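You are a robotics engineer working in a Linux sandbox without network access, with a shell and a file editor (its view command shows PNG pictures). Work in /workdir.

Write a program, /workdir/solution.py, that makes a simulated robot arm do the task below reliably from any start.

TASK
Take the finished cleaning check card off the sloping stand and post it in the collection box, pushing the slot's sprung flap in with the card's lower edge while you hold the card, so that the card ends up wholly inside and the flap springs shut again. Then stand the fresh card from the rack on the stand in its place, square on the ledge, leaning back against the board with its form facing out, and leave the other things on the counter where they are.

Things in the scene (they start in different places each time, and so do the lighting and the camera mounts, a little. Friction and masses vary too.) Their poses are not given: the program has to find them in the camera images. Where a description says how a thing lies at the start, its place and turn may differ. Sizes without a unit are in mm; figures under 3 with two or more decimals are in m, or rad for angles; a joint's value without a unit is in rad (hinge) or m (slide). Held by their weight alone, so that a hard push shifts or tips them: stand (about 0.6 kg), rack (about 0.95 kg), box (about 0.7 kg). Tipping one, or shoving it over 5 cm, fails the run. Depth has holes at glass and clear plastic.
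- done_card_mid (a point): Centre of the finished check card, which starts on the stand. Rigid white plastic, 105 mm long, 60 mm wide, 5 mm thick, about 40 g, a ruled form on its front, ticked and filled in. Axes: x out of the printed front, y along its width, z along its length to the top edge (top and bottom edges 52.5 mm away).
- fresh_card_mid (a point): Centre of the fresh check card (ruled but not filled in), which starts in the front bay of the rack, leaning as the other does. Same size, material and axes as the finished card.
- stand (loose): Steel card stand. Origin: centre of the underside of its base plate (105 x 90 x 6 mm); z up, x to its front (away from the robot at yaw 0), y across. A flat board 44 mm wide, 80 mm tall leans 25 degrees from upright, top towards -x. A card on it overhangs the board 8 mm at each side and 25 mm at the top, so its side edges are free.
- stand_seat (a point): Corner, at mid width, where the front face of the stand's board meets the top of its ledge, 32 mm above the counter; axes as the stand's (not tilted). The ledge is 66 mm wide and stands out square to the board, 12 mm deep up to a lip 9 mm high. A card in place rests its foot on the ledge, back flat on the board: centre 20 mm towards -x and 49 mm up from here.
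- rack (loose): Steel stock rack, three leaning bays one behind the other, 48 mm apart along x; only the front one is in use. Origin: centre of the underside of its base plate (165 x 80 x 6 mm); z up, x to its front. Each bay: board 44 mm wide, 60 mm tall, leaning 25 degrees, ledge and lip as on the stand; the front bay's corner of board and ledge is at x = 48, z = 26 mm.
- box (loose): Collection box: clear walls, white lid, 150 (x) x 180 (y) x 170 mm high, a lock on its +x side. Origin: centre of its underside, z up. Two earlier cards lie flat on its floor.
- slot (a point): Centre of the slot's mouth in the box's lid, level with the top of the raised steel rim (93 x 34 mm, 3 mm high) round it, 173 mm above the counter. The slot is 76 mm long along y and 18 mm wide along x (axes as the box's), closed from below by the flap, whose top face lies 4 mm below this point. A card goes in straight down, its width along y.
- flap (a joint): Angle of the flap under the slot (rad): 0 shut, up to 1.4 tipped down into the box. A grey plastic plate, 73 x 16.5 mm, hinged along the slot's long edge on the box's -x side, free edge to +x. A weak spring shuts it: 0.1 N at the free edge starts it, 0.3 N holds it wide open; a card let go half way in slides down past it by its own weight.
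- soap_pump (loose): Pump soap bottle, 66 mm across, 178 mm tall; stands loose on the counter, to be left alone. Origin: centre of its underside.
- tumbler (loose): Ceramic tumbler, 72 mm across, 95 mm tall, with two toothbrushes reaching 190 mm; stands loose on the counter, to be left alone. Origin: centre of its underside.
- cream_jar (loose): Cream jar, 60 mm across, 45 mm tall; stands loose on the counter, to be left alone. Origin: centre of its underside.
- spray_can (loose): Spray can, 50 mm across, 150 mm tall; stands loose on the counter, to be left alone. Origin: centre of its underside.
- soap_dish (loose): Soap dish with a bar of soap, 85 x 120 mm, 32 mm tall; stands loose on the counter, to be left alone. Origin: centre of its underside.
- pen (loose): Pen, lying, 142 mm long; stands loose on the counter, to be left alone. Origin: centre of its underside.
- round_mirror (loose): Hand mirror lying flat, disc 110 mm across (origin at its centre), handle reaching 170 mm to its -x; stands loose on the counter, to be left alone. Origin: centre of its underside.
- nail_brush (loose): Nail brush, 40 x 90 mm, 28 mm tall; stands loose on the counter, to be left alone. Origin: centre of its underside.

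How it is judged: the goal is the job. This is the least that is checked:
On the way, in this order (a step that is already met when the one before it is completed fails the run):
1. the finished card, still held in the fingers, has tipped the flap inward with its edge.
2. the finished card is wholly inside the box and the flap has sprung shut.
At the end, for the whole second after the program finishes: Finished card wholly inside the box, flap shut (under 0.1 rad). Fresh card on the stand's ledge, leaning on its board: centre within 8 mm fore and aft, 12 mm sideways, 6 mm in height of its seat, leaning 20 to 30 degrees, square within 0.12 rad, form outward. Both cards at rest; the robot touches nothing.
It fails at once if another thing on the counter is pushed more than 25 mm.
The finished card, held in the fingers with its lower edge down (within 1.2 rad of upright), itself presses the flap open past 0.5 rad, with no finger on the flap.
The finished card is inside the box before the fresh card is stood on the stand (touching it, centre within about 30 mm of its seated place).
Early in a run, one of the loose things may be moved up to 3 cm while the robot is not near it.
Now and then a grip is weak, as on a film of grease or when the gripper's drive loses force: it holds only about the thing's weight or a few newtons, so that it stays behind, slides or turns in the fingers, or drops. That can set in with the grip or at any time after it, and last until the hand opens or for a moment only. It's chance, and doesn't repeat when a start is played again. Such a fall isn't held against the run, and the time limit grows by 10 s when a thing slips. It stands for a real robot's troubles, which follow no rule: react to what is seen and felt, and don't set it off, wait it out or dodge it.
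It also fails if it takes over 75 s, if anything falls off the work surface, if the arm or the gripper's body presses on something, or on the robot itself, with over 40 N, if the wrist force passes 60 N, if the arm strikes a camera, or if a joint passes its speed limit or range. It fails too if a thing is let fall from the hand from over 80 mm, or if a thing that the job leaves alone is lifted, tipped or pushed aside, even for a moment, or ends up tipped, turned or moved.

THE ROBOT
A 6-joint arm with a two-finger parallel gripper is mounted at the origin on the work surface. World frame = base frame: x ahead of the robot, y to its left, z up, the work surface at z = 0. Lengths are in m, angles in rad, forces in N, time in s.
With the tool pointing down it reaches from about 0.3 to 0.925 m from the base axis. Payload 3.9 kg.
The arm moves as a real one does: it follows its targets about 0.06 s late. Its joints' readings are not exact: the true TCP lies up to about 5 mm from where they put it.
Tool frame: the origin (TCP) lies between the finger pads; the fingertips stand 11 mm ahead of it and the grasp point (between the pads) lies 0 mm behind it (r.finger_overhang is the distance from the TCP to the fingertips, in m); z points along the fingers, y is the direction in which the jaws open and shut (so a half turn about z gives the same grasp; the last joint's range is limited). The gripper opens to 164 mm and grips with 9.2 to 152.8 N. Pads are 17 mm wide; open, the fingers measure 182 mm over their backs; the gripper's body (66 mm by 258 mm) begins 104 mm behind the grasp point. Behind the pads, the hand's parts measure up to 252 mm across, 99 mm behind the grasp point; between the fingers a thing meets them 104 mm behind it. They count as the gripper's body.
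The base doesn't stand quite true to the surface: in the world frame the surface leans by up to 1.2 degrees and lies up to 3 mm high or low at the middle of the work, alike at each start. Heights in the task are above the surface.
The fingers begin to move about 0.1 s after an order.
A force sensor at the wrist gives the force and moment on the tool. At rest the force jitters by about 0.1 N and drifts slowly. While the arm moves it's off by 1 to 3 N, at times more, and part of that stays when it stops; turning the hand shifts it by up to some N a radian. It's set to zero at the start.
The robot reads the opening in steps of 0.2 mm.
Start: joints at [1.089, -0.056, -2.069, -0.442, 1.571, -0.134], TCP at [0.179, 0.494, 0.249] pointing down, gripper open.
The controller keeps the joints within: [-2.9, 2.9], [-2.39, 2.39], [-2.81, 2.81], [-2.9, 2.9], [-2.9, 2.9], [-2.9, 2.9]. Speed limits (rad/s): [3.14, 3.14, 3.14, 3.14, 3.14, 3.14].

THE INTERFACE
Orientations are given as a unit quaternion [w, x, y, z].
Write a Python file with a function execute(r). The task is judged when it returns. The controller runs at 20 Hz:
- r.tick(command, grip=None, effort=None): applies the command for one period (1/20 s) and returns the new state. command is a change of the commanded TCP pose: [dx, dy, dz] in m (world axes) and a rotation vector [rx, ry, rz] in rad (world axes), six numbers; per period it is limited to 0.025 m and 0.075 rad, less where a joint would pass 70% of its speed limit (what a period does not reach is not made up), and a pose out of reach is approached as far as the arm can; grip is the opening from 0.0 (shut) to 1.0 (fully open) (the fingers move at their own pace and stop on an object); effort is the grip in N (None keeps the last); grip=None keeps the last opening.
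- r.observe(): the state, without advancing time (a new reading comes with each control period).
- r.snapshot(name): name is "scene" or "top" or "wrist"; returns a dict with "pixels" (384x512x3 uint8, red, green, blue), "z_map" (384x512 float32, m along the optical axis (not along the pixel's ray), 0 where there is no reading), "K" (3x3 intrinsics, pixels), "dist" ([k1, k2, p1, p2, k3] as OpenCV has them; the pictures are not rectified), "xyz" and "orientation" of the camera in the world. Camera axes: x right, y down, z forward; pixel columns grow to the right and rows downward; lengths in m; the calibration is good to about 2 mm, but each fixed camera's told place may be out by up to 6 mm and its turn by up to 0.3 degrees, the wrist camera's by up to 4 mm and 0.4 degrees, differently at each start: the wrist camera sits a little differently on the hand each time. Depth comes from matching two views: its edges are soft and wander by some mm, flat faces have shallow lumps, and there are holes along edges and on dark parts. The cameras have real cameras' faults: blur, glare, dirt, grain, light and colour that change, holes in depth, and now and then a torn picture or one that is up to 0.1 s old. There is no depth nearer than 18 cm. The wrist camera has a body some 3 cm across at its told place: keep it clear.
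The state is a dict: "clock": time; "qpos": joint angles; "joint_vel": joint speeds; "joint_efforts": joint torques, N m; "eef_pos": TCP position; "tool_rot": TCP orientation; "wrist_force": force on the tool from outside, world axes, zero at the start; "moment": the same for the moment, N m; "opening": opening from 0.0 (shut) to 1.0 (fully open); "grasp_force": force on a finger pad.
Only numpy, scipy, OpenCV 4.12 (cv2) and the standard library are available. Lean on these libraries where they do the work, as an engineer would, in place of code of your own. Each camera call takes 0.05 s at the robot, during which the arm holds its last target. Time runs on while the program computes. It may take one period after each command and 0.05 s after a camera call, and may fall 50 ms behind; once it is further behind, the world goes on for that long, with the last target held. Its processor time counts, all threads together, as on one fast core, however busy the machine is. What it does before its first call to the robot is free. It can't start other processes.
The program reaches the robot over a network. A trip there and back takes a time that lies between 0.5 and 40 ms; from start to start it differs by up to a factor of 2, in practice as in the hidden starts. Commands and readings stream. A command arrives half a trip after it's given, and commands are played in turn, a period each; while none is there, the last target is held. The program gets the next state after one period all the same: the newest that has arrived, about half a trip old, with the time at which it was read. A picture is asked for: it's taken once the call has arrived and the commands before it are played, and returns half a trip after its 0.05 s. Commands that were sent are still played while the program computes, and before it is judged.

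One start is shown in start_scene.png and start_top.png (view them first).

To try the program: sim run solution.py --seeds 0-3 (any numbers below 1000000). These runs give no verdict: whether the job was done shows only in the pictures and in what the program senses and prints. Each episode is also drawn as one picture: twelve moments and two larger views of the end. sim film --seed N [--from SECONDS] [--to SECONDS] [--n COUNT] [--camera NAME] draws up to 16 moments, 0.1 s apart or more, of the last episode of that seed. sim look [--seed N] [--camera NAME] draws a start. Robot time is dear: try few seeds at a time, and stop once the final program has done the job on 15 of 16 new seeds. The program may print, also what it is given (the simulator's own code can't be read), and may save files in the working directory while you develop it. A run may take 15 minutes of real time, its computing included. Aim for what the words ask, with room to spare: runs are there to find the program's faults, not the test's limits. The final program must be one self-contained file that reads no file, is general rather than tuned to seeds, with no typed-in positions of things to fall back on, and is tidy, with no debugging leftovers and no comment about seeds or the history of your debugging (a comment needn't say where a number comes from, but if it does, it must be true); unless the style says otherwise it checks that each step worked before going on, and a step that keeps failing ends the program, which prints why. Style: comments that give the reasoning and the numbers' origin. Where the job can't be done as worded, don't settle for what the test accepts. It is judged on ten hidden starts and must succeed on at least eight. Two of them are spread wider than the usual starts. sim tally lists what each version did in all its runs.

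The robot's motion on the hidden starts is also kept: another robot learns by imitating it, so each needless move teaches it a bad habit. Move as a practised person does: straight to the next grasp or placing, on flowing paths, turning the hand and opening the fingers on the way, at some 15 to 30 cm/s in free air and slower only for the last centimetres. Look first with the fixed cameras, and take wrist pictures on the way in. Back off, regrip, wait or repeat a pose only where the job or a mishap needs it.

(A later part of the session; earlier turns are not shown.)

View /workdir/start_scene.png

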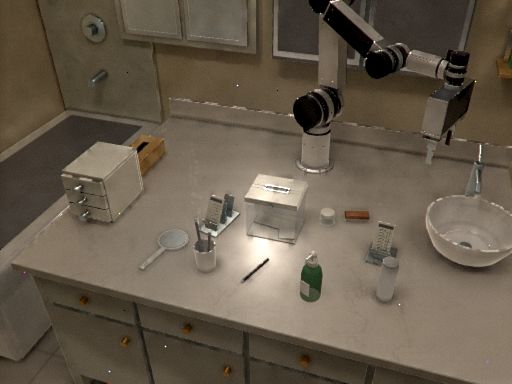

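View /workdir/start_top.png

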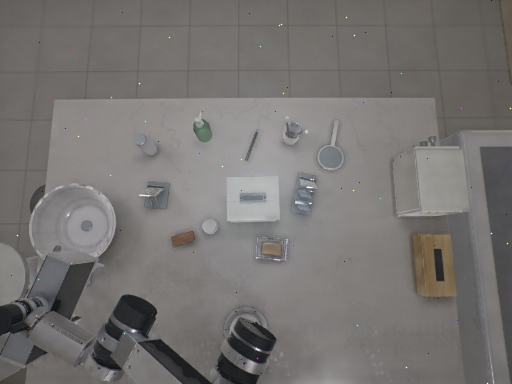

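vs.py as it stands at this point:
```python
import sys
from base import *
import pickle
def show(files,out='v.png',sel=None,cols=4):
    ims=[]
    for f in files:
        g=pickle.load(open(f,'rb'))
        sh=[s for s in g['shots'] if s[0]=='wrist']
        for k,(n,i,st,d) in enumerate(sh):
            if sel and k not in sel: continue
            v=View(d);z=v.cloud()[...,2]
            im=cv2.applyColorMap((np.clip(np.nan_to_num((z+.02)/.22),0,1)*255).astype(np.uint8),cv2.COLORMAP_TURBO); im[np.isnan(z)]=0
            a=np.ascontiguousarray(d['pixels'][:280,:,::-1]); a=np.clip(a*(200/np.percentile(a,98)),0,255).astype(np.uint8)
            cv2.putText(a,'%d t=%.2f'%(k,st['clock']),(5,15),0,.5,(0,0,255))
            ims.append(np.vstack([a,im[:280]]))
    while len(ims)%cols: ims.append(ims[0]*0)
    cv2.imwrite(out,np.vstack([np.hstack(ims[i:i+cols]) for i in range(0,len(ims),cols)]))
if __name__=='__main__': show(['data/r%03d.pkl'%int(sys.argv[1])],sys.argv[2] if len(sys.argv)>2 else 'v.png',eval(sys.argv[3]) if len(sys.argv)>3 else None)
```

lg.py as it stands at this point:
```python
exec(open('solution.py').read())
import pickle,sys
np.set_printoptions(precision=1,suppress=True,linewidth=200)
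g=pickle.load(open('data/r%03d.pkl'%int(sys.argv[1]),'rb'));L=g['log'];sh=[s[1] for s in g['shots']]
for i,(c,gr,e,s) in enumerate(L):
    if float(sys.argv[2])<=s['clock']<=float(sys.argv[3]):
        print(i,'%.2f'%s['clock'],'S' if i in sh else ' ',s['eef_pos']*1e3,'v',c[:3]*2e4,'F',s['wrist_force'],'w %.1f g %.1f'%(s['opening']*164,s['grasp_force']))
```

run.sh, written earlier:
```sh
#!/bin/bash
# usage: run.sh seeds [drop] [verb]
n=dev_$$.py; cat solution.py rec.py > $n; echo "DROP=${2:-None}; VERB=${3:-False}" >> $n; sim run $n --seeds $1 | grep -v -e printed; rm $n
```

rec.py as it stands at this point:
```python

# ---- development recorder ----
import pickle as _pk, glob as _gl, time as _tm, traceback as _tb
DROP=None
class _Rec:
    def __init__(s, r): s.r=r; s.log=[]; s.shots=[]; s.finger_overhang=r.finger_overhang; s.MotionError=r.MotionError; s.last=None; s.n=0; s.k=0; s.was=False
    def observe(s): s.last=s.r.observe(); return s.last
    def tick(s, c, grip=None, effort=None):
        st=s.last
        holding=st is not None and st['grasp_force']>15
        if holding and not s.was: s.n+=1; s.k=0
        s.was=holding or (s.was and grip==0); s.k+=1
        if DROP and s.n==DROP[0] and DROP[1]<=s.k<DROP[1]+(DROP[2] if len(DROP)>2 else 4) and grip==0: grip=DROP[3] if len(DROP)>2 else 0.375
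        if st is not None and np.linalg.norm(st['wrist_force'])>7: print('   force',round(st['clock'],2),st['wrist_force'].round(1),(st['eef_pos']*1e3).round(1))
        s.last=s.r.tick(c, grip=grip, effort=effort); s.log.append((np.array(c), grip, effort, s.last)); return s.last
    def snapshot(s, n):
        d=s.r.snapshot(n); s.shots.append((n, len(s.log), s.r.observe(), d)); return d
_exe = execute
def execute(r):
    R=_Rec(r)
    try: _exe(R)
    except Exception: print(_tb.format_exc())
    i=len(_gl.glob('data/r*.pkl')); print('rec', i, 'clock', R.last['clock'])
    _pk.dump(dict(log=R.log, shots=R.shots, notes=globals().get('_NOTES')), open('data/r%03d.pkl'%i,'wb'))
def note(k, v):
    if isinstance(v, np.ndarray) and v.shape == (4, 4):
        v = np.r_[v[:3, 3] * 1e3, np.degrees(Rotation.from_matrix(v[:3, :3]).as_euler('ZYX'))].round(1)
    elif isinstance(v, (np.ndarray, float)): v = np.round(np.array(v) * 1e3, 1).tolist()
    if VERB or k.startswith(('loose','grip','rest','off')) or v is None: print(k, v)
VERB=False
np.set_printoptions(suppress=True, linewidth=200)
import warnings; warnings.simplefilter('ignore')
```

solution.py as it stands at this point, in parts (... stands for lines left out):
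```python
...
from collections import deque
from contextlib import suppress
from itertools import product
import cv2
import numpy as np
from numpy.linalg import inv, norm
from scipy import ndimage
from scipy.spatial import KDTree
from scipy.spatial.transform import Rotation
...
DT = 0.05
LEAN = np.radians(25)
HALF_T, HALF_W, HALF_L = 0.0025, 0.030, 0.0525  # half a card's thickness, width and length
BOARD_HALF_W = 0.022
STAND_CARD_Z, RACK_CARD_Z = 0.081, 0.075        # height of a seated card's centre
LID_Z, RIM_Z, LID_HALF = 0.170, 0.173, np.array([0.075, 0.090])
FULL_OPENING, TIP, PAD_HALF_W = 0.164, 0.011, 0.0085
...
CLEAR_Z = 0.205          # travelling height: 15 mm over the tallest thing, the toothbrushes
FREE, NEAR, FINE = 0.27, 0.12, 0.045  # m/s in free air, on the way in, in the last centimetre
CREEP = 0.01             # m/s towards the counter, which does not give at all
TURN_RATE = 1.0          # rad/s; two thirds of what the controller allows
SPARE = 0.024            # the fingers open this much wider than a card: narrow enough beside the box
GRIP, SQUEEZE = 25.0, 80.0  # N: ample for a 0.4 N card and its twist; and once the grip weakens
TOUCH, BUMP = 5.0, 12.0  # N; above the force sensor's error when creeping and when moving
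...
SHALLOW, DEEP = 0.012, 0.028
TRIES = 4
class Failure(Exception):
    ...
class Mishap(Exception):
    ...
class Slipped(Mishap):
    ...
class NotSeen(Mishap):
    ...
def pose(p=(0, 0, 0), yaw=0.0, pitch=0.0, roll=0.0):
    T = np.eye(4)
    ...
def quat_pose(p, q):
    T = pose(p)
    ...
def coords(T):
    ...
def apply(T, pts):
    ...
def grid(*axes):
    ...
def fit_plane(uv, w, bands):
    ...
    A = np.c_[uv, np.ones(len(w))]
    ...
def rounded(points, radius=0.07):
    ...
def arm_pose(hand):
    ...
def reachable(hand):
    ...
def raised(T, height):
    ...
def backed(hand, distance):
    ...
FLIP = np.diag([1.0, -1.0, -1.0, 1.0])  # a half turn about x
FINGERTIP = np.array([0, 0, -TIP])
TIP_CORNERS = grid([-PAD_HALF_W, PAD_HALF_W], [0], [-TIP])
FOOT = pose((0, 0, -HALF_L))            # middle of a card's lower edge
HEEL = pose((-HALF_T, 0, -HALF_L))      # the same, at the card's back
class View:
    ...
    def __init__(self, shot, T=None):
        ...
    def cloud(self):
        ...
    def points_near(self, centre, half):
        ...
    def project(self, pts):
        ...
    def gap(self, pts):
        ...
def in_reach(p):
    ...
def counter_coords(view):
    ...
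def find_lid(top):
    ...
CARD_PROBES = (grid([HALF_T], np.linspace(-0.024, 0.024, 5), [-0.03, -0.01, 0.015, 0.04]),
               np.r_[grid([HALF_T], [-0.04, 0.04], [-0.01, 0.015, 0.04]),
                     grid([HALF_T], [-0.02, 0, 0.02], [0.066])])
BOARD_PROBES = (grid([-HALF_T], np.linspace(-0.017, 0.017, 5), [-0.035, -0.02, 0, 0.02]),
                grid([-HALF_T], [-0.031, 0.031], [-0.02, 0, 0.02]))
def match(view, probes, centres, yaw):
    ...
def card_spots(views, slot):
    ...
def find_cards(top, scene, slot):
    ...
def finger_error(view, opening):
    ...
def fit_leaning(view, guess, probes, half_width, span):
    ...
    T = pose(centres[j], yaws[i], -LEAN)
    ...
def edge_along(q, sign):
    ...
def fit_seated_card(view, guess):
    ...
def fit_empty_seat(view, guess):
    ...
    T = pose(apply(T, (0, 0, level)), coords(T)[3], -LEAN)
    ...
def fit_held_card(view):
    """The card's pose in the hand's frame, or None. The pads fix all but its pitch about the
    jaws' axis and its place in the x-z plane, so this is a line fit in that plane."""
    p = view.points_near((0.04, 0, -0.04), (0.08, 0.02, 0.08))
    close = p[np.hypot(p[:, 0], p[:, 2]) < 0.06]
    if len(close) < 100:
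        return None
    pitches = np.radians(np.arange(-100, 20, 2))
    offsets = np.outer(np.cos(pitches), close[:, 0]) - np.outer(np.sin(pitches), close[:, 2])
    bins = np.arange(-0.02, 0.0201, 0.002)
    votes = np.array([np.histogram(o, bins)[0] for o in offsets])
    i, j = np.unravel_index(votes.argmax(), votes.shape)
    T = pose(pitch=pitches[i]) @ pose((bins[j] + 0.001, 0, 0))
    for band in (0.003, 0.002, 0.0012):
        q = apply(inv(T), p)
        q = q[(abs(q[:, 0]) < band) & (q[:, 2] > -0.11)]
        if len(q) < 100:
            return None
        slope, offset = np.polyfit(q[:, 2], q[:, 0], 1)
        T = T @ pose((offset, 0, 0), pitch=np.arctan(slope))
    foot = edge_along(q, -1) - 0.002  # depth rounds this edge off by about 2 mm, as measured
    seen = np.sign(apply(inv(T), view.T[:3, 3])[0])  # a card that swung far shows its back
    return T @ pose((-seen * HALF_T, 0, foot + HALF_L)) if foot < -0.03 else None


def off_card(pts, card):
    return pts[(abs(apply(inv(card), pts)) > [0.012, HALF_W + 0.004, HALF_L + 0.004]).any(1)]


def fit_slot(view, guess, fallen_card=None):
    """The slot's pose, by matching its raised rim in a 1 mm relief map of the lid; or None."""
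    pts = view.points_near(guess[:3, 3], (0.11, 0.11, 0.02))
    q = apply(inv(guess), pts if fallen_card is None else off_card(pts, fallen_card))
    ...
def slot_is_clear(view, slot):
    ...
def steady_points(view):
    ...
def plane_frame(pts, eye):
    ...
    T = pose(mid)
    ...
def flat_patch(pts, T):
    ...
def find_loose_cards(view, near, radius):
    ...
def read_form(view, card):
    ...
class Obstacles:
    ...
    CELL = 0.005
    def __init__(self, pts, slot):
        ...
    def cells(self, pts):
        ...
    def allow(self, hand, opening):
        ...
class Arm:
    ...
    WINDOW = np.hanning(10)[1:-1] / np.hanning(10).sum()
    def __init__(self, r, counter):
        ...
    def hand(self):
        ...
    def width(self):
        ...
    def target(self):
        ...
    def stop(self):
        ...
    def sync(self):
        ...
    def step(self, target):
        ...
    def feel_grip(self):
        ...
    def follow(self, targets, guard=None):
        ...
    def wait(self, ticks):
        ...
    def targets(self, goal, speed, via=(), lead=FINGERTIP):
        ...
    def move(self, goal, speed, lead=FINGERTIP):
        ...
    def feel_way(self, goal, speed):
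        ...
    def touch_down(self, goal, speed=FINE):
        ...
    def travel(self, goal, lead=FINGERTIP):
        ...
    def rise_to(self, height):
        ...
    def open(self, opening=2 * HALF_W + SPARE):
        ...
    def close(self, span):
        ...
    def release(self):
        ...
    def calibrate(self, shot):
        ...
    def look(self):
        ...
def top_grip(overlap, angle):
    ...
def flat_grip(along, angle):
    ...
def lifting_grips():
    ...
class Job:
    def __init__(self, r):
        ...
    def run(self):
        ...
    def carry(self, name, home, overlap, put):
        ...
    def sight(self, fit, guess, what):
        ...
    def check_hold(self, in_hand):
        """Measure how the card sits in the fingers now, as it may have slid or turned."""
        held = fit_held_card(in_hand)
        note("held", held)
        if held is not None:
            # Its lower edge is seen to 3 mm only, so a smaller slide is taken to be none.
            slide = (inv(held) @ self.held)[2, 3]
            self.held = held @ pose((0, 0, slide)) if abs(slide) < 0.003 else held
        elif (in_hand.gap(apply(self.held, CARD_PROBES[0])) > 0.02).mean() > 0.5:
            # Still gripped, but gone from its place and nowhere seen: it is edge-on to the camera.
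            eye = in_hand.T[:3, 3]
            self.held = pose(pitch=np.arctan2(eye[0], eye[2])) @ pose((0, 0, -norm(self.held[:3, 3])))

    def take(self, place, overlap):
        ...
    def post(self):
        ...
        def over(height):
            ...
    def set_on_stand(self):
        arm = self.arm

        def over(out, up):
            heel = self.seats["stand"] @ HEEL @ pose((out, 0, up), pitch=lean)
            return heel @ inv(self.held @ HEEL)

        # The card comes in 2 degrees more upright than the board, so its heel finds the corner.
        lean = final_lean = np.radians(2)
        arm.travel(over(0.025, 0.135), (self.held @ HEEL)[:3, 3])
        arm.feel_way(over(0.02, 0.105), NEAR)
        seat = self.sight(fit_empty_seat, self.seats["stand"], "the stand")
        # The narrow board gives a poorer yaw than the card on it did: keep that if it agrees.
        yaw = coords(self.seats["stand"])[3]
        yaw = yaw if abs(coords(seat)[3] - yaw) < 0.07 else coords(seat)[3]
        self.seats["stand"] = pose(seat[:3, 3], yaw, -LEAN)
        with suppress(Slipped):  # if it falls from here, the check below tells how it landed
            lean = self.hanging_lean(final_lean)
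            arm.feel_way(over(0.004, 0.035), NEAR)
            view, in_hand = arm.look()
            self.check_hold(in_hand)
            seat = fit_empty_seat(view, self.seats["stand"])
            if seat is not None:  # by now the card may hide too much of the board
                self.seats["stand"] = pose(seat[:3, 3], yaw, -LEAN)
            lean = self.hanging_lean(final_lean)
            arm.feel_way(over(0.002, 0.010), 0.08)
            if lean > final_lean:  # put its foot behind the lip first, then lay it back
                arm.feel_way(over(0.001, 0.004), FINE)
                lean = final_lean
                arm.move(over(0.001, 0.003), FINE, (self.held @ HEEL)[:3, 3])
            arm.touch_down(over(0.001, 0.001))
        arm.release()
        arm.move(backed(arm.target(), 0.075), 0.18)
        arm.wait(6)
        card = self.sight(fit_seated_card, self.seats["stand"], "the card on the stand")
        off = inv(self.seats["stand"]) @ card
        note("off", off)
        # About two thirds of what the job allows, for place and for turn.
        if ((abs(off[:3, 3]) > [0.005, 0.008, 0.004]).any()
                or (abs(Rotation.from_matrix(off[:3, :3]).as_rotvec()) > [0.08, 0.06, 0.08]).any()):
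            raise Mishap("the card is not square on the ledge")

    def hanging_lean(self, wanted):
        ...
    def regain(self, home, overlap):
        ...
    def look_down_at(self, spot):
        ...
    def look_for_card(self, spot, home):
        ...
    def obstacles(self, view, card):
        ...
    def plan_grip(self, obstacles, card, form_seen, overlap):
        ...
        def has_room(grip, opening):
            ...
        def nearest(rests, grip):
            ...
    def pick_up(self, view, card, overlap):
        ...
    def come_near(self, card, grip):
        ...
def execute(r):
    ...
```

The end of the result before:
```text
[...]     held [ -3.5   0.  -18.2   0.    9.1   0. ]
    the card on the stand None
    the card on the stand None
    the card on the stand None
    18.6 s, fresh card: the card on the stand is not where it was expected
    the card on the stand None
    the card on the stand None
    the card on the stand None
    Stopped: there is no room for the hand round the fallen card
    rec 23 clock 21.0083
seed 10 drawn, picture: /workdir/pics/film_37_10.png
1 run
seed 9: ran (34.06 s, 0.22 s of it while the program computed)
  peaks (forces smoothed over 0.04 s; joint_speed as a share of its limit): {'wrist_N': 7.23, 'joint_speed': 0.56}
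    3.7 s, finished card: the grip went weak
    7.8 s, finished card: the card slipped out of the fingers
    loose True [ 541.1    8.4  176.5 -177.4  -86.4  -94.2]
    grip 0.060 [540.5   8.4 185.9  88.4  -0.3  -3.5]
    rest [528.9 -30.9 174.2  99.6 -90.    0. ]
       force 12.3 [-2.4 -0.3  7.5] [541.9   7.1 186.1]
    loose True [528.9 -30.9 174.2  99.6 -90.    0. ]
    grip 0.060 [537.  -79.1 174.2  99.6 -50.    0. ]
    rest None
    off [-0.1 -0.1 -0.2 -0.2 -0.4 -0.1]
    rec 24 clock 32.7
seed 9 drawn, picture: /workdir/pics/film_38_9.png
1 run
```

```bash
cd /workdir; python3 vs.py 23 v.png "range(6,14)"; python3 lg.py 23 14.8 17.2 | cut -c1-120
```

View /workdir/v.png

```text
281 14.82   [ 581.5 -274.9  237.1] v [  34.1    5.3 -118.8] F [-0.1  0.1  0.7] w 59.6 g 25.0
282 14.88   [ 583.  -275.   231.5] v [  41.2    7.9 -111.8] F [ 0.2 -0.5  0. ] w 59.6 g 25.0
283 14.93   [ 584.7 -274.5  225.3] v [  49.5    8.8 -107.3] F [-1.   0.5 -1.7] w 59.6 g 25.0
284 14.97   [ 586.9 -274.   219.6] v [  57.8    9.7 -102.9] F [ 0.3 -0.  -1. ] w 59.6 g 25.0
285 15.03   [ 589.6 -273.6  214.3] v [ 64.2  10.3 -99.4] F [ 0.2  0.5 -1.1] w 59.6 g 25.0
286 15.07   [ 592.7 -273.2  209.2] v [ 67.8  10.7 -97.5] F [ 0.3 -0.2  0.7] w 59.6 g 25.0
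287 15.12   [ 596.  -272.6  204.2] v [ 68.8  10.8 -97. ] F [ 0.8 -0.6 -0.9] w 59.6 g 25.0
288 15.18   [ 599.4 -272.1  199.1] v [ 68.8  10.8 -97. ] F [ 0.1 -0.1 -0.1] w 59.6 g 25.0
289 15.22   [ 602.6 -271.4  193.9] v [ 68.8  10.8 -97. ] F [-0.2  0.3 -0.2] w 59.6 g 25.0
290 15.28   [ 605.8 -270.5  188.5] v [ 68.8  10.8 -97. ] F [-0.5  0.9 -0.7] w 59.6 g 25.0
291 15.32   [ 608.8 -269.8  183.2] v [ 68.8  10.8 -97. ] F [-3.4 -0.2 -0.9] w 59.6 g 25.0
292 15.38   [ 612.3 -269.3  178.2] v [ 68.8  10.8 -97. ] F [-0.9  0.2 -0.2] w 59.6 g 25.0
293 15.43   [ 616.1 -268.7  173.7] v [ 68.8  10.8 -97. ] F [-0.6  0.8  0.4] w 59.6 g 25.0
294 15.54 S [ 620.9 -267.6  166.6] v [ 67.9  10.7 -96.2] F [-3.3  0.1  0.9] w 59.6 g 25.0
295 15.59   [ 623.7 -267.7  164.5] v [ 64.8  10.4 -93.6] F [-2.3 -0.5  2.1] w 59.6 g 25.0
296 15.64   [ 627.  -267.4  160.5] v [ 59.3   9.7 -88.7] F [-1.2 -0.   1.6] w 59.6 g 25.0
297 15.69   [ 629.9 -267.   155.9] v [ 52.    8.8 -82.5] F [-3.  -1.2  2.2] w 59.6 g 25.0
298 15.74   [ 632.4 -266.4  151.4] v [ 44.8   8.  -76.2] F [-1.  -0.8  0.5] w 59.6 g 25.0
299 15.79   [ 634.9 -265.8  147.3] v [ 39.2   7.3 -71.4] F [ 0.4 -0.  -0.7] w 59.6 g 25.0
300 15.84   [ 636.9 -265.4  143.5] v [ 36.2   7.  -68.7] F [-0.4 -0.1  0.1] w 59.6 g 25.0
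301 15.89   [ 638.8 -265.1  140.1] v [ 35.3   6.9 -67.9] F [-1.3 -0.4  0.3] w 59.6 g 25.0
302 15.94   [ 640.6 -264.8  136.8] v [ 35.3   6.9 -67.9] F [-0.8 -0.4  1.1] w 59.6 g 25.0
303 15.99   [ 642.4 -264.5  133.4] v [ 35.3   6.9 -67.9] F [-1.3 -0.4  1.6] w 59.6 g 25.0
304 16.04   [ 644.2 -264.1  130.1] v [ 35.3   6.9 -67.9] F [-0.6 -0.3  1.1] w 59.6 g 25.0
305 16.09   [ 645.9 -263.8  126.7] v [ 34.6   6.7 -67.2] F [-0.8 -0.6  0.9] w 59.6 g 25.0
306 16.14   [ 647.7 -263.4  123.3] v [ 32.3   6.3 -64.6] F [-0.4 -0.2  0.8] w 59.6 g 25.0
307 16.19   [ 649.3 -263.1  120. ] v [ 28.1   5.5 -59.8] F [-0.6 -0.7  0.4] w 59.6 g 25.0
308 16.24   [ 650.7 -262.8  116.9] v [ 20.6   4.2 -52.6] F [ 0.1 -0.2  0.7] w 59.6 g 25.0
309 16.29   [ 652.  -262.6  114.3] v [  7.9   1.8 -42.9] F [ 0.3  0.5 -0.7] w 59.6 g 25.0
310 16.34   [ 653.3 -262.5  112.7] v [ -9.5  -1.5 -32. ] F [0.6 0.1 0.8] w 59.6 g 25.0
311 16.39   [ 653.6 -262.3  111.4] v [-28.9  -5.1 -21.9] F [0.8 0.5 1.5] w 59.6 g 25.0
312 16.44   [ 652.8 -262.2  110.3] v [-46.5  -8.4 -14.5] F [1.2 0.6 1.6] w 59.6 g 25.0
313 16.49   [ 651.1 -262.5  109.5] v [-59.6 -10.8 -10.5] F [1.2 0.5 1.2] w 59.6 g 25.0
314 16.54   [ 648.5 -263.   108.9] v [-66.6 -12.1 -10.1] F [-0.3  0.5  2.3] w 59.6 g 25.0
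315 16.59   [ 645.3 -263.7  108.3] v [-68.3 -12.3 -12.5] F [-0.6  0.1  1.6] w 59.6 g 25.0
316 16.64   [ 641.8 -264.5  107.6] v [-65.6 -11.8 -16.2] F [-1.4  0.1  1.4] w 59.6 g 25.0
317 16.69   [ 638.3 -265.2  106.7] v [-57.9 -10.4 -19.5] F [-2.1  0.1  1.7] w 59.6 g 25.0
318 16.74   [ 635.  -265.8  105.6] v [-45.2  -8.1 -20.6] F [-2.8  0.   0.6] w 59.6 g 25.0
319 16.79   [ 632.3 -266.3  104.4] v [-29.8  -5.3 -18.7] F [-3.   0.4  0.4] w 59.6 g 25.0
320 16.84   [ 630.3 -266.6  103.3] v [-15.4  -2.7 -14.4] F [-3.9 -0.2  0.5] w 59.6 g 25.0
321 16.89   [ 629.1 -266.8  102.3] v [-5.1 -0.8 -8.9] F [-3.3 -0.6  0.1] w 59.6 g 25.0
322 16.94   [ 628.6 -266.9  101.7] v [-0.2 -0.  -4. ] F [-2.4 -0.4  0.4] w 59.6 g 25.0
323 16.99   [ 628.5 -266.9  101.5] v [ 0.4  0.1 -0.9] F [-1.5 -1.   0.7] w 59.6 g 25.0
324 17.04   [ 628.5 -266.9  101.5] v [0. 0. 0.] F [-1.3 -0.6  0.4] w 59.6 g 25.0
325 17.09   [ 628.6 -266.7  101.6] v [0. 0. 0.] F [ 0.5 -0.   0.2] w 62.0 g 0.0
326 17.14   [ 628.6 -266.5  101.6] v [0. 0. 0.] F [0.2 0.1 0.1] w 67.8 g 0.0
327 17.19   [ 628.5 -266.4  101.5] v [-2.5 -0.5  4.2] F [0.4 0.1 0.3] w 74.6 g 0.0
```

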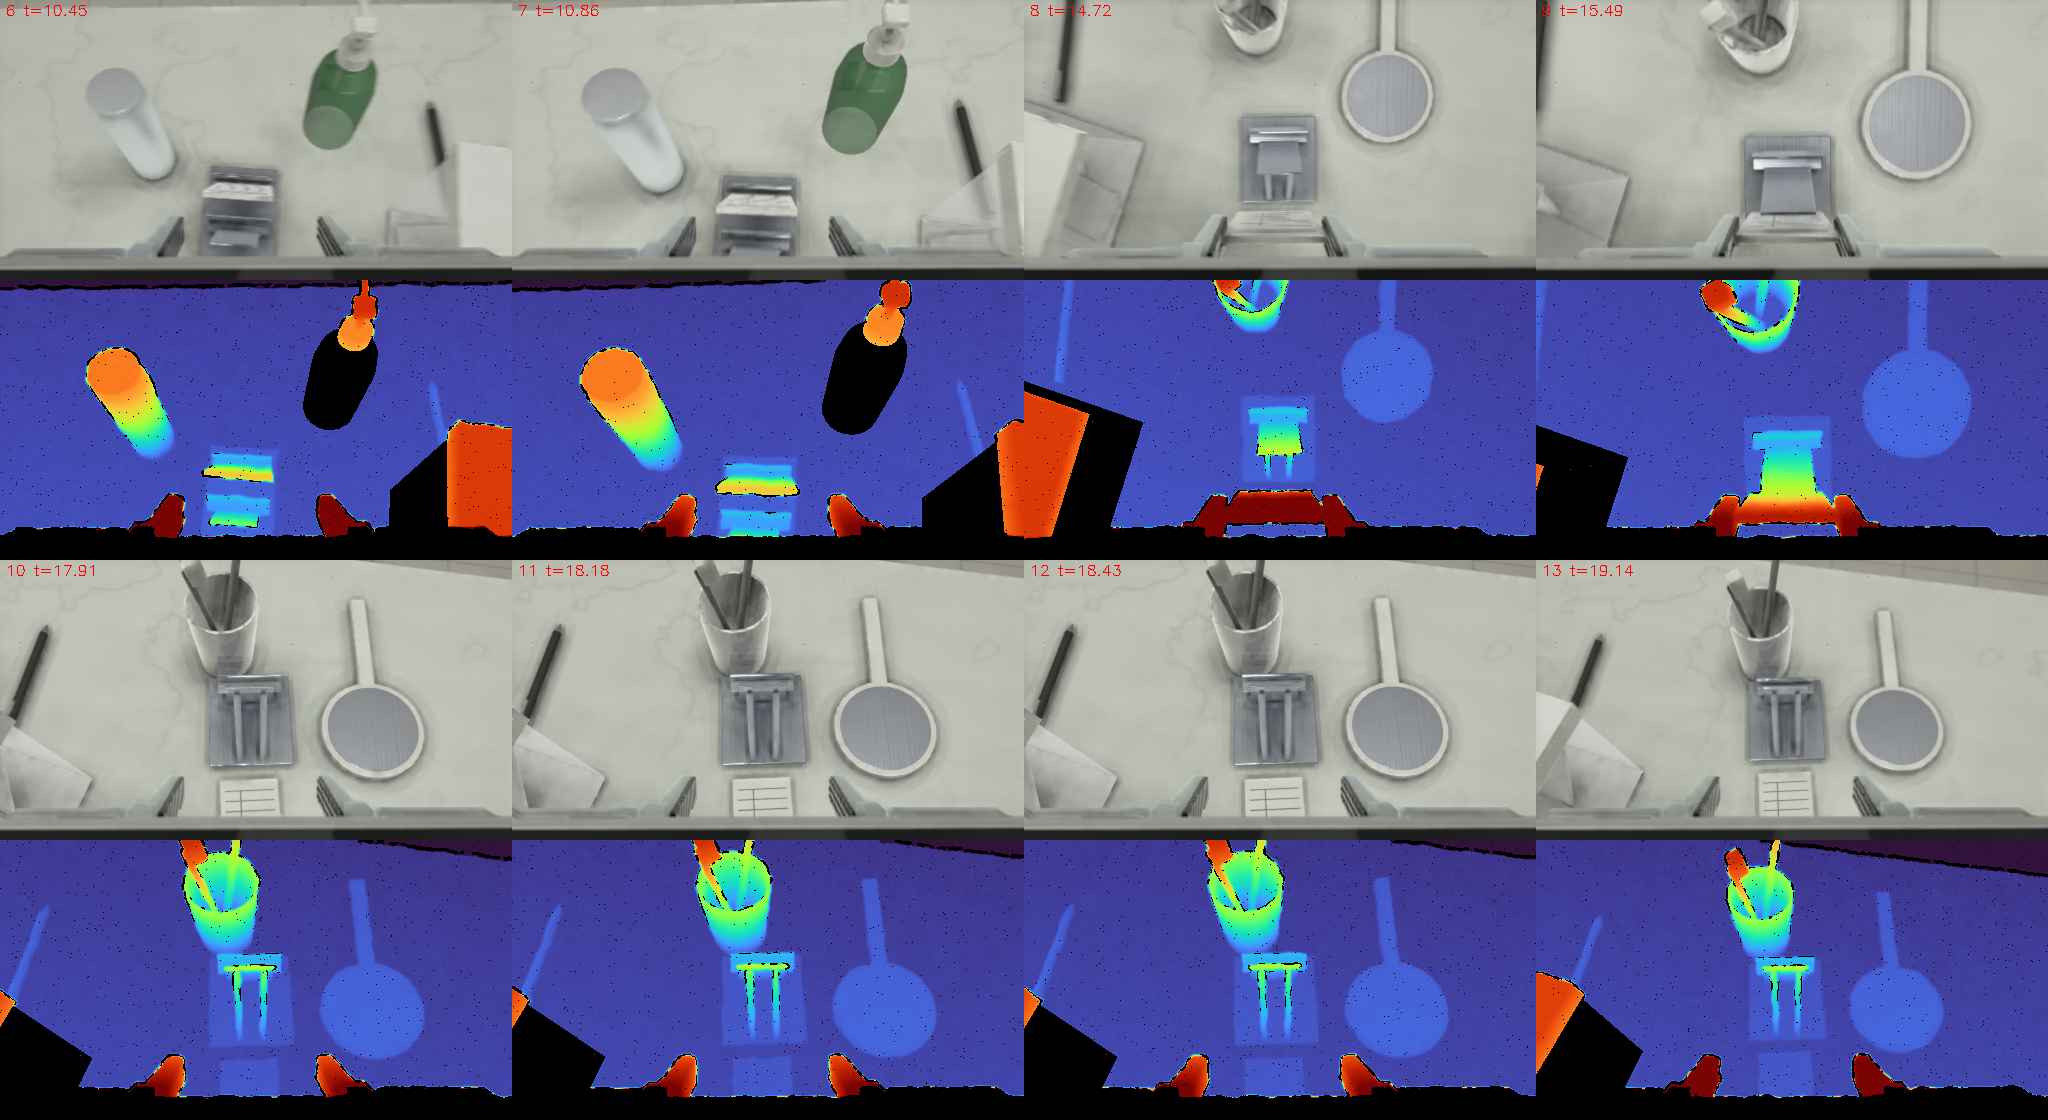

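```bash
cd /workdir; python3 - <<'E'
s=open('solution.py').read()
def rep(a,b):
    global s
    assert s.count(a)==1,(a,s.count(a)); s=s.replace(a,b)
i=s.index('    foot = edge_along(q, -1)');j=s.index('def off_card')
s=s[:i]+'''    foot = edge_along(q, -1)
    seen = np.sign(apply(inv(T), view.T[:3, 3])[0])  # a card that swung far shows its back
    T = T @ pose((-seen * HALF_T, 0, 0))
    q = apply(inv(T), p)
    top = edge_along(q[abs(q[:, 0]) < 0.004], 1)
    # The top edge is seen head on and is the surer one, unless the hand's body cuts it off.
    behind = apply(T, grid([-seen * 0.007], np.linspace(-0.015, 0.015, 7), [top]))
    if (view.gap(behind) > 0.02).mean() > 0.5:
        return T @ pose((0, 0, top - HALF_L))
    return T @ pose((0, 0, foot - 0.002 + HALF_L)) if foot < -0.03 else None  # edges wear 2 mm


'''+s[j:]
rep('''            # Its lower edge is seen to 3 mm only, so a smaller slide is taken to be none.''','''            # Its ends are seen to 2 mm only, so a smaller slide is taken to be none.''')
rep('abs(slide) < 0.003','abs(slide) < 0.002')
rep('''            lean = self.hanging_lean(final_lean)
            arm.feel_way(over(0.004, 0.035), NEAR)''','''            lean = self.hanging_lean(final_lean)
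            # If the card has swung or the stand has moved, line up again while above the board.
            if norm(over(0.02, 0.105)[:3, 3] - arm.target()[:3, 3]) > 0.012:
                arm.feel_way(over(0.02, 0.105), NEAR)
            arm.feel_way(over(0.004, 0.035), NEAR)''')
open('solution.py','w').write(s)
E
cat > t12.py <<'E'
exec(open('solution.py').read()); exec(open('rec.py').read()); VERB=True
import pickle
src=open('solution.py').read()
for n in (6,9,10,15,20,21,23,24):
  sh=pickle.load(open('data/r%03d.pkl'%n,'rb'))['shots']
  class Fake:
    i=0
    def snapshot(s,n): s.i+=1; return sh[s.i-1][3]
    def observe(s): return sh[2][2]
  f=Fake();j=Job(f);j.arm.opening=0.084
  for k in range(3,len(sh)):
    j.arm.state=sh[k][2];f.i=k;view,ih=j.arm.look()
    if sh[k][2]['grasp_force']>5:
        T=fit_held_card(ih); b=apply(T, grid([-0.007], np.linspace(-0.015, 0.015, 7), [HALF_L]))
        note('%d %d top=%d ov=%.1f'%(n,k,(ih.gap(b)>.02).mean()>.5,1e3*(HALF_L-apply(inv(T),FINGERTIP)[2])),T)
E
python3 t12.py
```

```text
6 5 top=1 ov=13.6 [ 12.3   0.  -48.    0.  -14.9   0. ]
6 6 top=1 ov=13.4 [ 12.4   0.  -48.1   0.  -15.    0. ]
6 10 top=0 ov=31.5 [  8.6   0.  -30.4   0.  -15.    0. ]
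6 11 top=0 ov=31.8 [  8.6   0.  -30.2   0.  -15.    0. ]
9 5 top=1 ov=13.2 [ 12.8   0.  -48.2   0.  -14.6   0. ]
9 6 top=1 ov=13.2 [ 12.8   0.  -48.2   0.  -14.8   0. ]
9 10 top=0 ov=31.5 [  8.9   0.  -30.4   0.  -15.1   0. ]
9 11 top=0 ov=31.1 [  8.9   0.  -30.7   0.  -15.1   0. ]
10 5 top=1 ov=13.0 [ 12.7   0.  -48.5   0.  -15.2   0. ]
10 6 top=1 ov=13.1 [ 12.7   0.  -48.4   0.  -15.1   0. ]
10 10 top=0 ov=31.9 [  6.5   0.  -30.6   0.  -12.1   0. ]
10 11 top=0 ov=31.0 [  6.7   0.  -31.5   0.  -12.2   0. ]
15 5 top=1 ov=11.8 [ 12.8   0.  -49.7   0.  -15.1   0. ]
15 6 top=1 ov=11.7 [ 12.8   0.  -49.8   0.  -15.2   0. ]
15 13 top=0 ov=17.5 [ 15.5   0.  -43.    0.  -36.1   0. ]
15 14 top=0 ov=16.2 [ 16.1   0.  -44.1   0.  -35.9   0. ]
20 5 top=1 ov=11.7 [ 12.7   0.  -49.9   0.  -15.    0. ]
20 6 top=1 ov=9.5 [ 13.8   0.  -51.8   0.  -15.5   0. ]
20 10 top=0 ov=27.7 [  9.4   0.  -34.1   0.  -15.    0. ]
20 11 top=0 ov=27.5 [  9.4   0.  -34.4   0.  -14.8   0. ]
21 5 top=1 ov=11.5 [ 12.7   0.  -50.1   0.  -14.7   0. ]
21 6 top=1 ov=11.3 [ 12.8   0.  -50.2   0.  -14.6   0. ]
21 10 top=0 ov=26.7 [  9.6   0.  -35.2   0.  -15.    0. ]
21 11 top=0 ov=26.0 [  9.8   0.  -35.8   0.  -15.1   0. ]
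23 5 top=1 ov=11.6 [ -8.6   0.  -51.1   0.    8.5   0. ]
23 6 top=1 ov=11.6 [ -8.6   0.  -51.1   0.    8.6   0. ]
23 10 top=1 ov=28.1 [ -5.8   0.  -34.8   0.    8.8   0. ]
23 11 top=1 ov=28.1 [ -6.1   0.  -34.7   0.    9.1   0. ]
24 10 top=1 ov=11.9 [ 30.8   0.  -38.1   0.  -39.8   0. ]
24 11 top=1 ov=12.2 [ 30.6   0.  -37.9   0.  -39.8   0. ]
24 15 top=0 ov=27.5 [  8.8   0.  -34.5   0.  -14.7   0. ]
24 16 top=0 ov=26.5 [  8.9   0.  -35.6   0.  -14.5   0. ]
```

```bash
cd /workdir; cat solution.py rec.py swing.py > dev.py; sim run dev.py --seeds 10 | tail -9; ./run.sh 9 "(2,35)"
```

```text
    the card on the rack [640.4 243.5  77.4  -3.  -25.3   0. ]
    held [ -5.6   0.  -35.2   0.    8.8   0. ]
    the stand [ 619.4 -267.4   84.7   10.8  -25.     0. ]
    held [ -5.6   0.  -35.2   0.    8.8   0. ]
    the card on the stand [ 620.7 -267.7   84.4   10.9  -24.6   -0. ]
    off [ 0.5 -0.2 -0.5  0.5  0.4  0.3]
    rec 25 clock 17.9333
seed 10 drawn, picture: /workdir/pics/film_39_10.png
1 run
seed 9: ran (49.81 s, 0.34 s of it while the program computed)
  peaks (forces smoothed over 0.04 s; joint_speed as a share of its limit): {'wrist_N': 20.53, 'joint_speed': 0.7}
    4.9 s, finished card: the card slipped out of the fingers
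    loose False [447.7 159.7   2.8 116.2 -89.4  74. ]
    grip 0.105 [448.6 154.6  14.1 -79.8 -15.5   0.2]
    rest [507.3 102.6 174.4 -81.1 -90.    0. ]
       force 10.06 [-7.3  1.   9.2] [448.7 154.7  16.8]
       force 10.11 [-6.5  1.2  9.4] [448.6 154.6  16.8]
       force 10.16 [-6.4  0.9  7.5] [448.7 154.6  16.8]
       force 10.21 [-5.1  0.7  5.2] [448.7 154.6  16.9]
    loose False [507.3 102.6 174.4 -81.1 -90.    0. ]
    grip 0.060 [499.7 151.  174.4 -81.1 -50.   -0. ]
    rest [567.2  43.7 227.4 -81.1   0.    0. ]
    loose True [ 566.7   44.   224.8   98.8   -0.7 -179.4]
    grip 0.060 [564.8  56.2 226.7  99.4  44.3   0.8]
    rest [507.3 102.6 174.4 -81.1 -90.    0. ]
    loose True [507.3 102.6 174.4 -81.1 -90.    0. ]
    grip 0.060 [499.7 151.  174.4 -81.1 -50.   -0. ]
    rest None
    43.6 s, finished card: the hand ran into something
       force 43.62 [-7.7  0.4 23.6] [545.6  38.1 259. ]
    45.3 s, finished card: the hand ran into something
       force 45.26 [-9.2  0.5 26.2] [570.   39.7 259.2]
    46.9 s, finished card: the hand ran into something
       force 46.88 [-9.8  1.1 25.8] [593.   41.7 258.8]
    48.5 s, finished card: the hand ran into something
    Stopped: the finished card could not be put in its place
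    rec 26 clock 48.5
seed 9 drawn, picture: /workdir/pics/film_40_9.png
1 run
```

```bash
cd /workdir; python3 lg.py 26 4.3 5.0 | cut -c1-120; python3 lg.py 26 42 43.9 | cut -c1-120; cat > t13.py <<'E'
exec(open('solution.py').read()); exec(open('rec.py').read()); VERB=True
import pickle,sys
sh=pickle.load(open('data/r%03d.pkl'%int(sys.argv[1]),'rb'))['shots']
class Fake:
    i=0
    def snapshot(s,n): s.i+=1; return sh[s.i-1][3]
    def observe(s): return sh[2][2]
f=Fake();j=Job(f);j.arm.opening=0.084
for k in range(3,len(sh)):
    j.arm.state=sh[k][2];f.i=k;view,ih=j.arm.look()
    if sh[k][2]['grasp_force']>5:
        note('%d %.1f held'%(k,sh[k][2]['clock']),fit_held_card(ih));s=fit_slot(view,j.slot);note('   slot',s);note('   hand',j.arm.hand())
        if s is not None:j.slot=s
E
python3 t13.py 26; python3 vs.py 26 v.png "range(9,17)"
```

View /workdir/v.png

```text
77 4.33   [558.  320.4 299.3] v [   6.5 -241.6   89.1] F [-0.7  1.7  1.6] w 59.6 g 10.0
78 4.38   [558.4 308.7 304.4] v [   5.2 -253.5   59.9] F [-0.4  1.4  1.3] w 59.6 g 10.0
79 4.42   [558.7 296.1 307.8] v [   4.5 -259.4   40.2] F [ 0.1  1.  -0.3] w 59.6 g 10.0
80 4.47   [558.9 283.2 310.1] v [   4.3 -261.9   29.1] F [ 0.5  1.2 -1. ] w 59.6 g 10.0
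81 4.53   [559.  270.1 311.6] v [   4.2 -262.8   24.2] F [-0.7 -0.2 -0.1] w 59.6 g 10.0
82 4.58   [559.2 256.9 312.8] v [   4.3 -263.    22.6] F [-0.5  1.5 -0.3] w 59.6 g 10.0
83 4.62   [559.4 243.7 313.9] v [   4.4 -263.2   22. ] F [-0.4  0.2 -0.8] w 59.6 g 10.0
84 4.67   [559.6 230.6 314.9] v [   4.4 -263.3   21.7] F [ 0.1 -0.7 -0.8] w 59.6 g 10.0
85 4.72   [559.8 217.6 316. ] v [   4.5 -263.4   21.3] F [ 0.7 -1.1 -0.6] w 59.6 g 10.0
86 4.78   [560.  204.7 317.1] v [   4.6 -263.6   21. ] F [-0.1 -1.1 -0.8] w 59.6 g 10.0
87 4.83   [560.2 191.5 318.2] v [   4.7 -263.7   20.6] F [ 0.4 -1.   0.1] w 54.2 g 0.0
88 4.88   [560.5 178.4 319.3] v [   4.7 -263.8   20.3] F [-0.6  0.3  0.3] w 39.3 g 0.0
89 4.92   [560.7 165.2 320.5] v [  -0.6 -257.1   15.4] F [-0.8 -0.1  0.1] w 24.3 g 0.0
90 4.97   [560.8 152.3 321.5] v [ -19.6 -232.9   -1.1] F [ 0.4 -1.9  0.7] w 10.2 g 0.0
819 42.01   [484.8  66.7 292. ] v [ 39.7 -61.3  50.3] F [-1.5 -1.4  0.1] w 61.3 g 24.4
820 42.06   [486.7  63.6 294.5] v [ 43.8 -58.9  48.7] F [-1.2 -1.1 -1.5] w 61.3 g 24.4
821 42.11   [488.8  60.6 297. ] v [ 47.6 -56.2  47.2] F [-1.3 -0.3 -1.5] w 61.3 g 24.4
822 42.16   [491.1  57.7 299.4] v [ 51.2 -53.2  45.6] F [-1.8 -1.2 -0.3] w 61.3 g 24.4
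823 42.21   [493.6  55.  301.7] v [ 54.6 -50.   44. ] F [-1.3 -1.  -1. ] w 61.3 g 24.4
824 42.26   [496.3  52.6 304. ] v [ 57.8 -46.6  42.3] F [-0.1 -0.9 -1.2] w 61.3 g 24.4
825 42.31   [499.2  50.5 306.1] v [ 60.7 -43.   40.6] F [-0.9 -1.3 -0.9] w 61.3 g 24.4
826 42.36   [502.2  48.3 308.2] v [ 63.3 -39.1  38.9] F [-0.7 -1.  -2.1] w 61.3 g 24.4
827 42.41   [505.3  46.  310.2] v [ 65.7 -35.1  37.2] F [-0.9 -0.9 -1.2] w 61.3 g 24.4
828 42.46   [508.6  43.9 312.1] v [ 66.5 -30.5  32.7] F [ 1.  -1.3 -1.2] w 61.3 g 24.4
829 42.51   [511.9  42.1 313.7] v [ 63.9 -24.4  21.4] F [ 0.7 -1.  -1. ] w 61.3 g 24.4
830 42.56   [515.1  40.7 314.9] v [ 57.5 -17.2   2.3] F [ 0.5  0.5 -0.4] w 61.3 g 24.4
831 42.61   [518.1  39.7 315.2] v [ 48.3  -9.6 -21.5] F [ 0.4 -0.6  0.7] w 61.3 g 24.4
832 42.66   [520.7  39.2 314.3] v [ 38.8  -3.  -45. ] F [ 1.  -0.1  0.3] w 61.3 g 24.4
833 42.77 S [523.3  39.  311.2] v [ 31.4   1.3 -62.8] F [-1.4 -0.8 -0.3] w 61.3 g 24.4
834 42.82   [524.3  39.2 309.4] v [ 27.8   2.5 -72.1] F [-1.2 -0.7 -0.6] w 61.3 g 24.4
835 42.87   [526.   39.4 306.7] v [ 27.7   0.9 -73.9] F [ 1.  -0.1  0.1] w 61.3 g 24.4
836 42.92   [527.7  39.5 303.2] v [ 29.1  -2.  -72.7] F [-0.1 -1.3 -0.6] w 61.3 g 24.4
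837 42.97   [529.1  39.5 299.3] v [ 30.5  -5.  -71.5] F [ 0.2 -0.2  0.4] w 61.3 g 24.4
838 43.02   [530.5  39.4 295.4] v [ 31.6  -7.2 -70.6] F [-0.4 -0.4 -0.6] w 61.3 g 24.4
839 43.07   [532.   39.2 291.6] v [ 32.2  -8.4 -70.1] F [-0.7 -0.8 -2. ] w 61.3 g 24.4
840 43.17 S [533.8  38.9 286.2] v [ 32.   -8.4 -69.5] F [-1.6 -1.  -0. ] w 61.3 g 24.4
841 43.23   [535.2  38.6 284.2] v [ 30.7  -7.3 -68. ] F [-0.7 -1.1  0.2] w 61.3 g 24.4
842 43.27   [536.8  38.2 281.1] v [ 28.3  -5.2 -65.3] F [-0.1 -0.1 -0.3] w 61.3 g 24.4
843 43.33   [538.1  37.9 277.6] v [ 25.2  -2.5 -61.6] F [-0.4  0.2 -0.6] w 61.3 g 24.4
844 43.38   [539.3  37.8 274.2] v [ 22.1   0.2 -58. ] F [-0.9 -0.3 -1.2] w 61.3 g 24.4
845 43.42   [540.4  37.8 271.1] v [ 20.2   2.4 -56.8] F [-0.7 -0.1 -0.9] w 61.3 g 24.4
846 43.48   [541.5  37.9 268.2] v [ 20.8   3.7 -60.7] F [-1.4 -0.5 -1.1] w 61.3 g 24.4
847 43.52   [542.6  38.  265.3] v [ 23.9   4.3 -70.2] F [-1.2 -0.6 -1.2] w 61.3 g 24.4
848 43.58   [543.8  38.1 262. ] v [ 28.4   4.7 -83.1] F [-1.7 -1.  -0.3] w 61.3 g 24.4
849 43.62   [545.6  38.1 259. ] v [ 32.9   5.1 -95.9] F [-7.7  0.4 23.6] w 61.5 g 26.6
850 43.67   [547.3  37.8 256. ] v [-31.5 -13.5 147.8] F [ 4.  -0.8 -3. ] w 61.3 g 24.5
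851 43.73   [545.8  38.  256.3] v [-9.8 -1.2 27.1] F [-0.8  0.  -1.8] w 61.3 g 24.4
852 43.77   [544.7  38.  258.5] v [-23.6  -2.9  65.5] F [ 0.3 -0.9 -1.3] w 61.3 g 24.4
853 43.83   [543.6  38.  261.6] v [-41.5  -5.  115.1] F [ 1.3 -0.4 -2.6] w 61.3 g 24.4
854 43.88   [541.6  38.  266.6] v [-59.4  -7.2 164.7] F [-0.3  0.4 -1.5] w 61.3 g 24.4
11 42.7 held [ 29.    0.  -35.3   0.  -40.1   0. ]
   slot [569.   43.4 174.6   6.9   0.    0. ]
   hand [517.9  40.9 313.   12.4  19.7   5.5]
12 43.1 held [ 28.6   0.  -34.8   0.  -40.    0. ]
   slot [569.   43.4 174.5   7.6   0.    0. ]
   hand [528.9  40.7 288.6  10.5  20.2   3. ]
13 44.2 held [ 28.9   0.  -34.7   0.  -40.5   0. ]
   slot [593.   43.6 174.7   3.9   0.    0. ]
   hand [523.1  38.3 309.5   6.9  19.9  -0.1]
14 44.8 held [ 29.2   0.  -34.9   0.  -40.5   0. ]
   slot [593.   43.7 174.5   3.9   0.    0. ]
   hand [546.8  40.3 283.1   4.8  20.4   0. ]
15 45.8 held [ 29.1   0.  -34.9   0.  -40.5   0. ]
   slot [616.2  43.3 174.6   0.4   0.    0. ]
   hand [547.2  41.  309.6   4.1  20.4   0. ]
16 46.4 held [ 29.1   0.  -34.9   0.  -40.5   0. ]
   slot [616.2  43.3 174.5  -0.2   0.    0. ]
   hand [569.9  42.1 283.3   1.9  20.6  -0. ]
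17 47.4 held [ 29.    0.  -34.8   0.  -40.5   0. ]
   slot [639.5  41.7 174.6  -3.6   0.    0. ]
   hand [570.2  43.5 309.7  -0.2  20.4  -0. ]
18 48.0 held [ 29.    0.  -34.9   0.  -40.4   0. ]
   slot [639.4  41.6 174.5  -3.9   0.    0. ]
   hand [593.4  43.6 283.1  -2.3  20.6   0. ]
```

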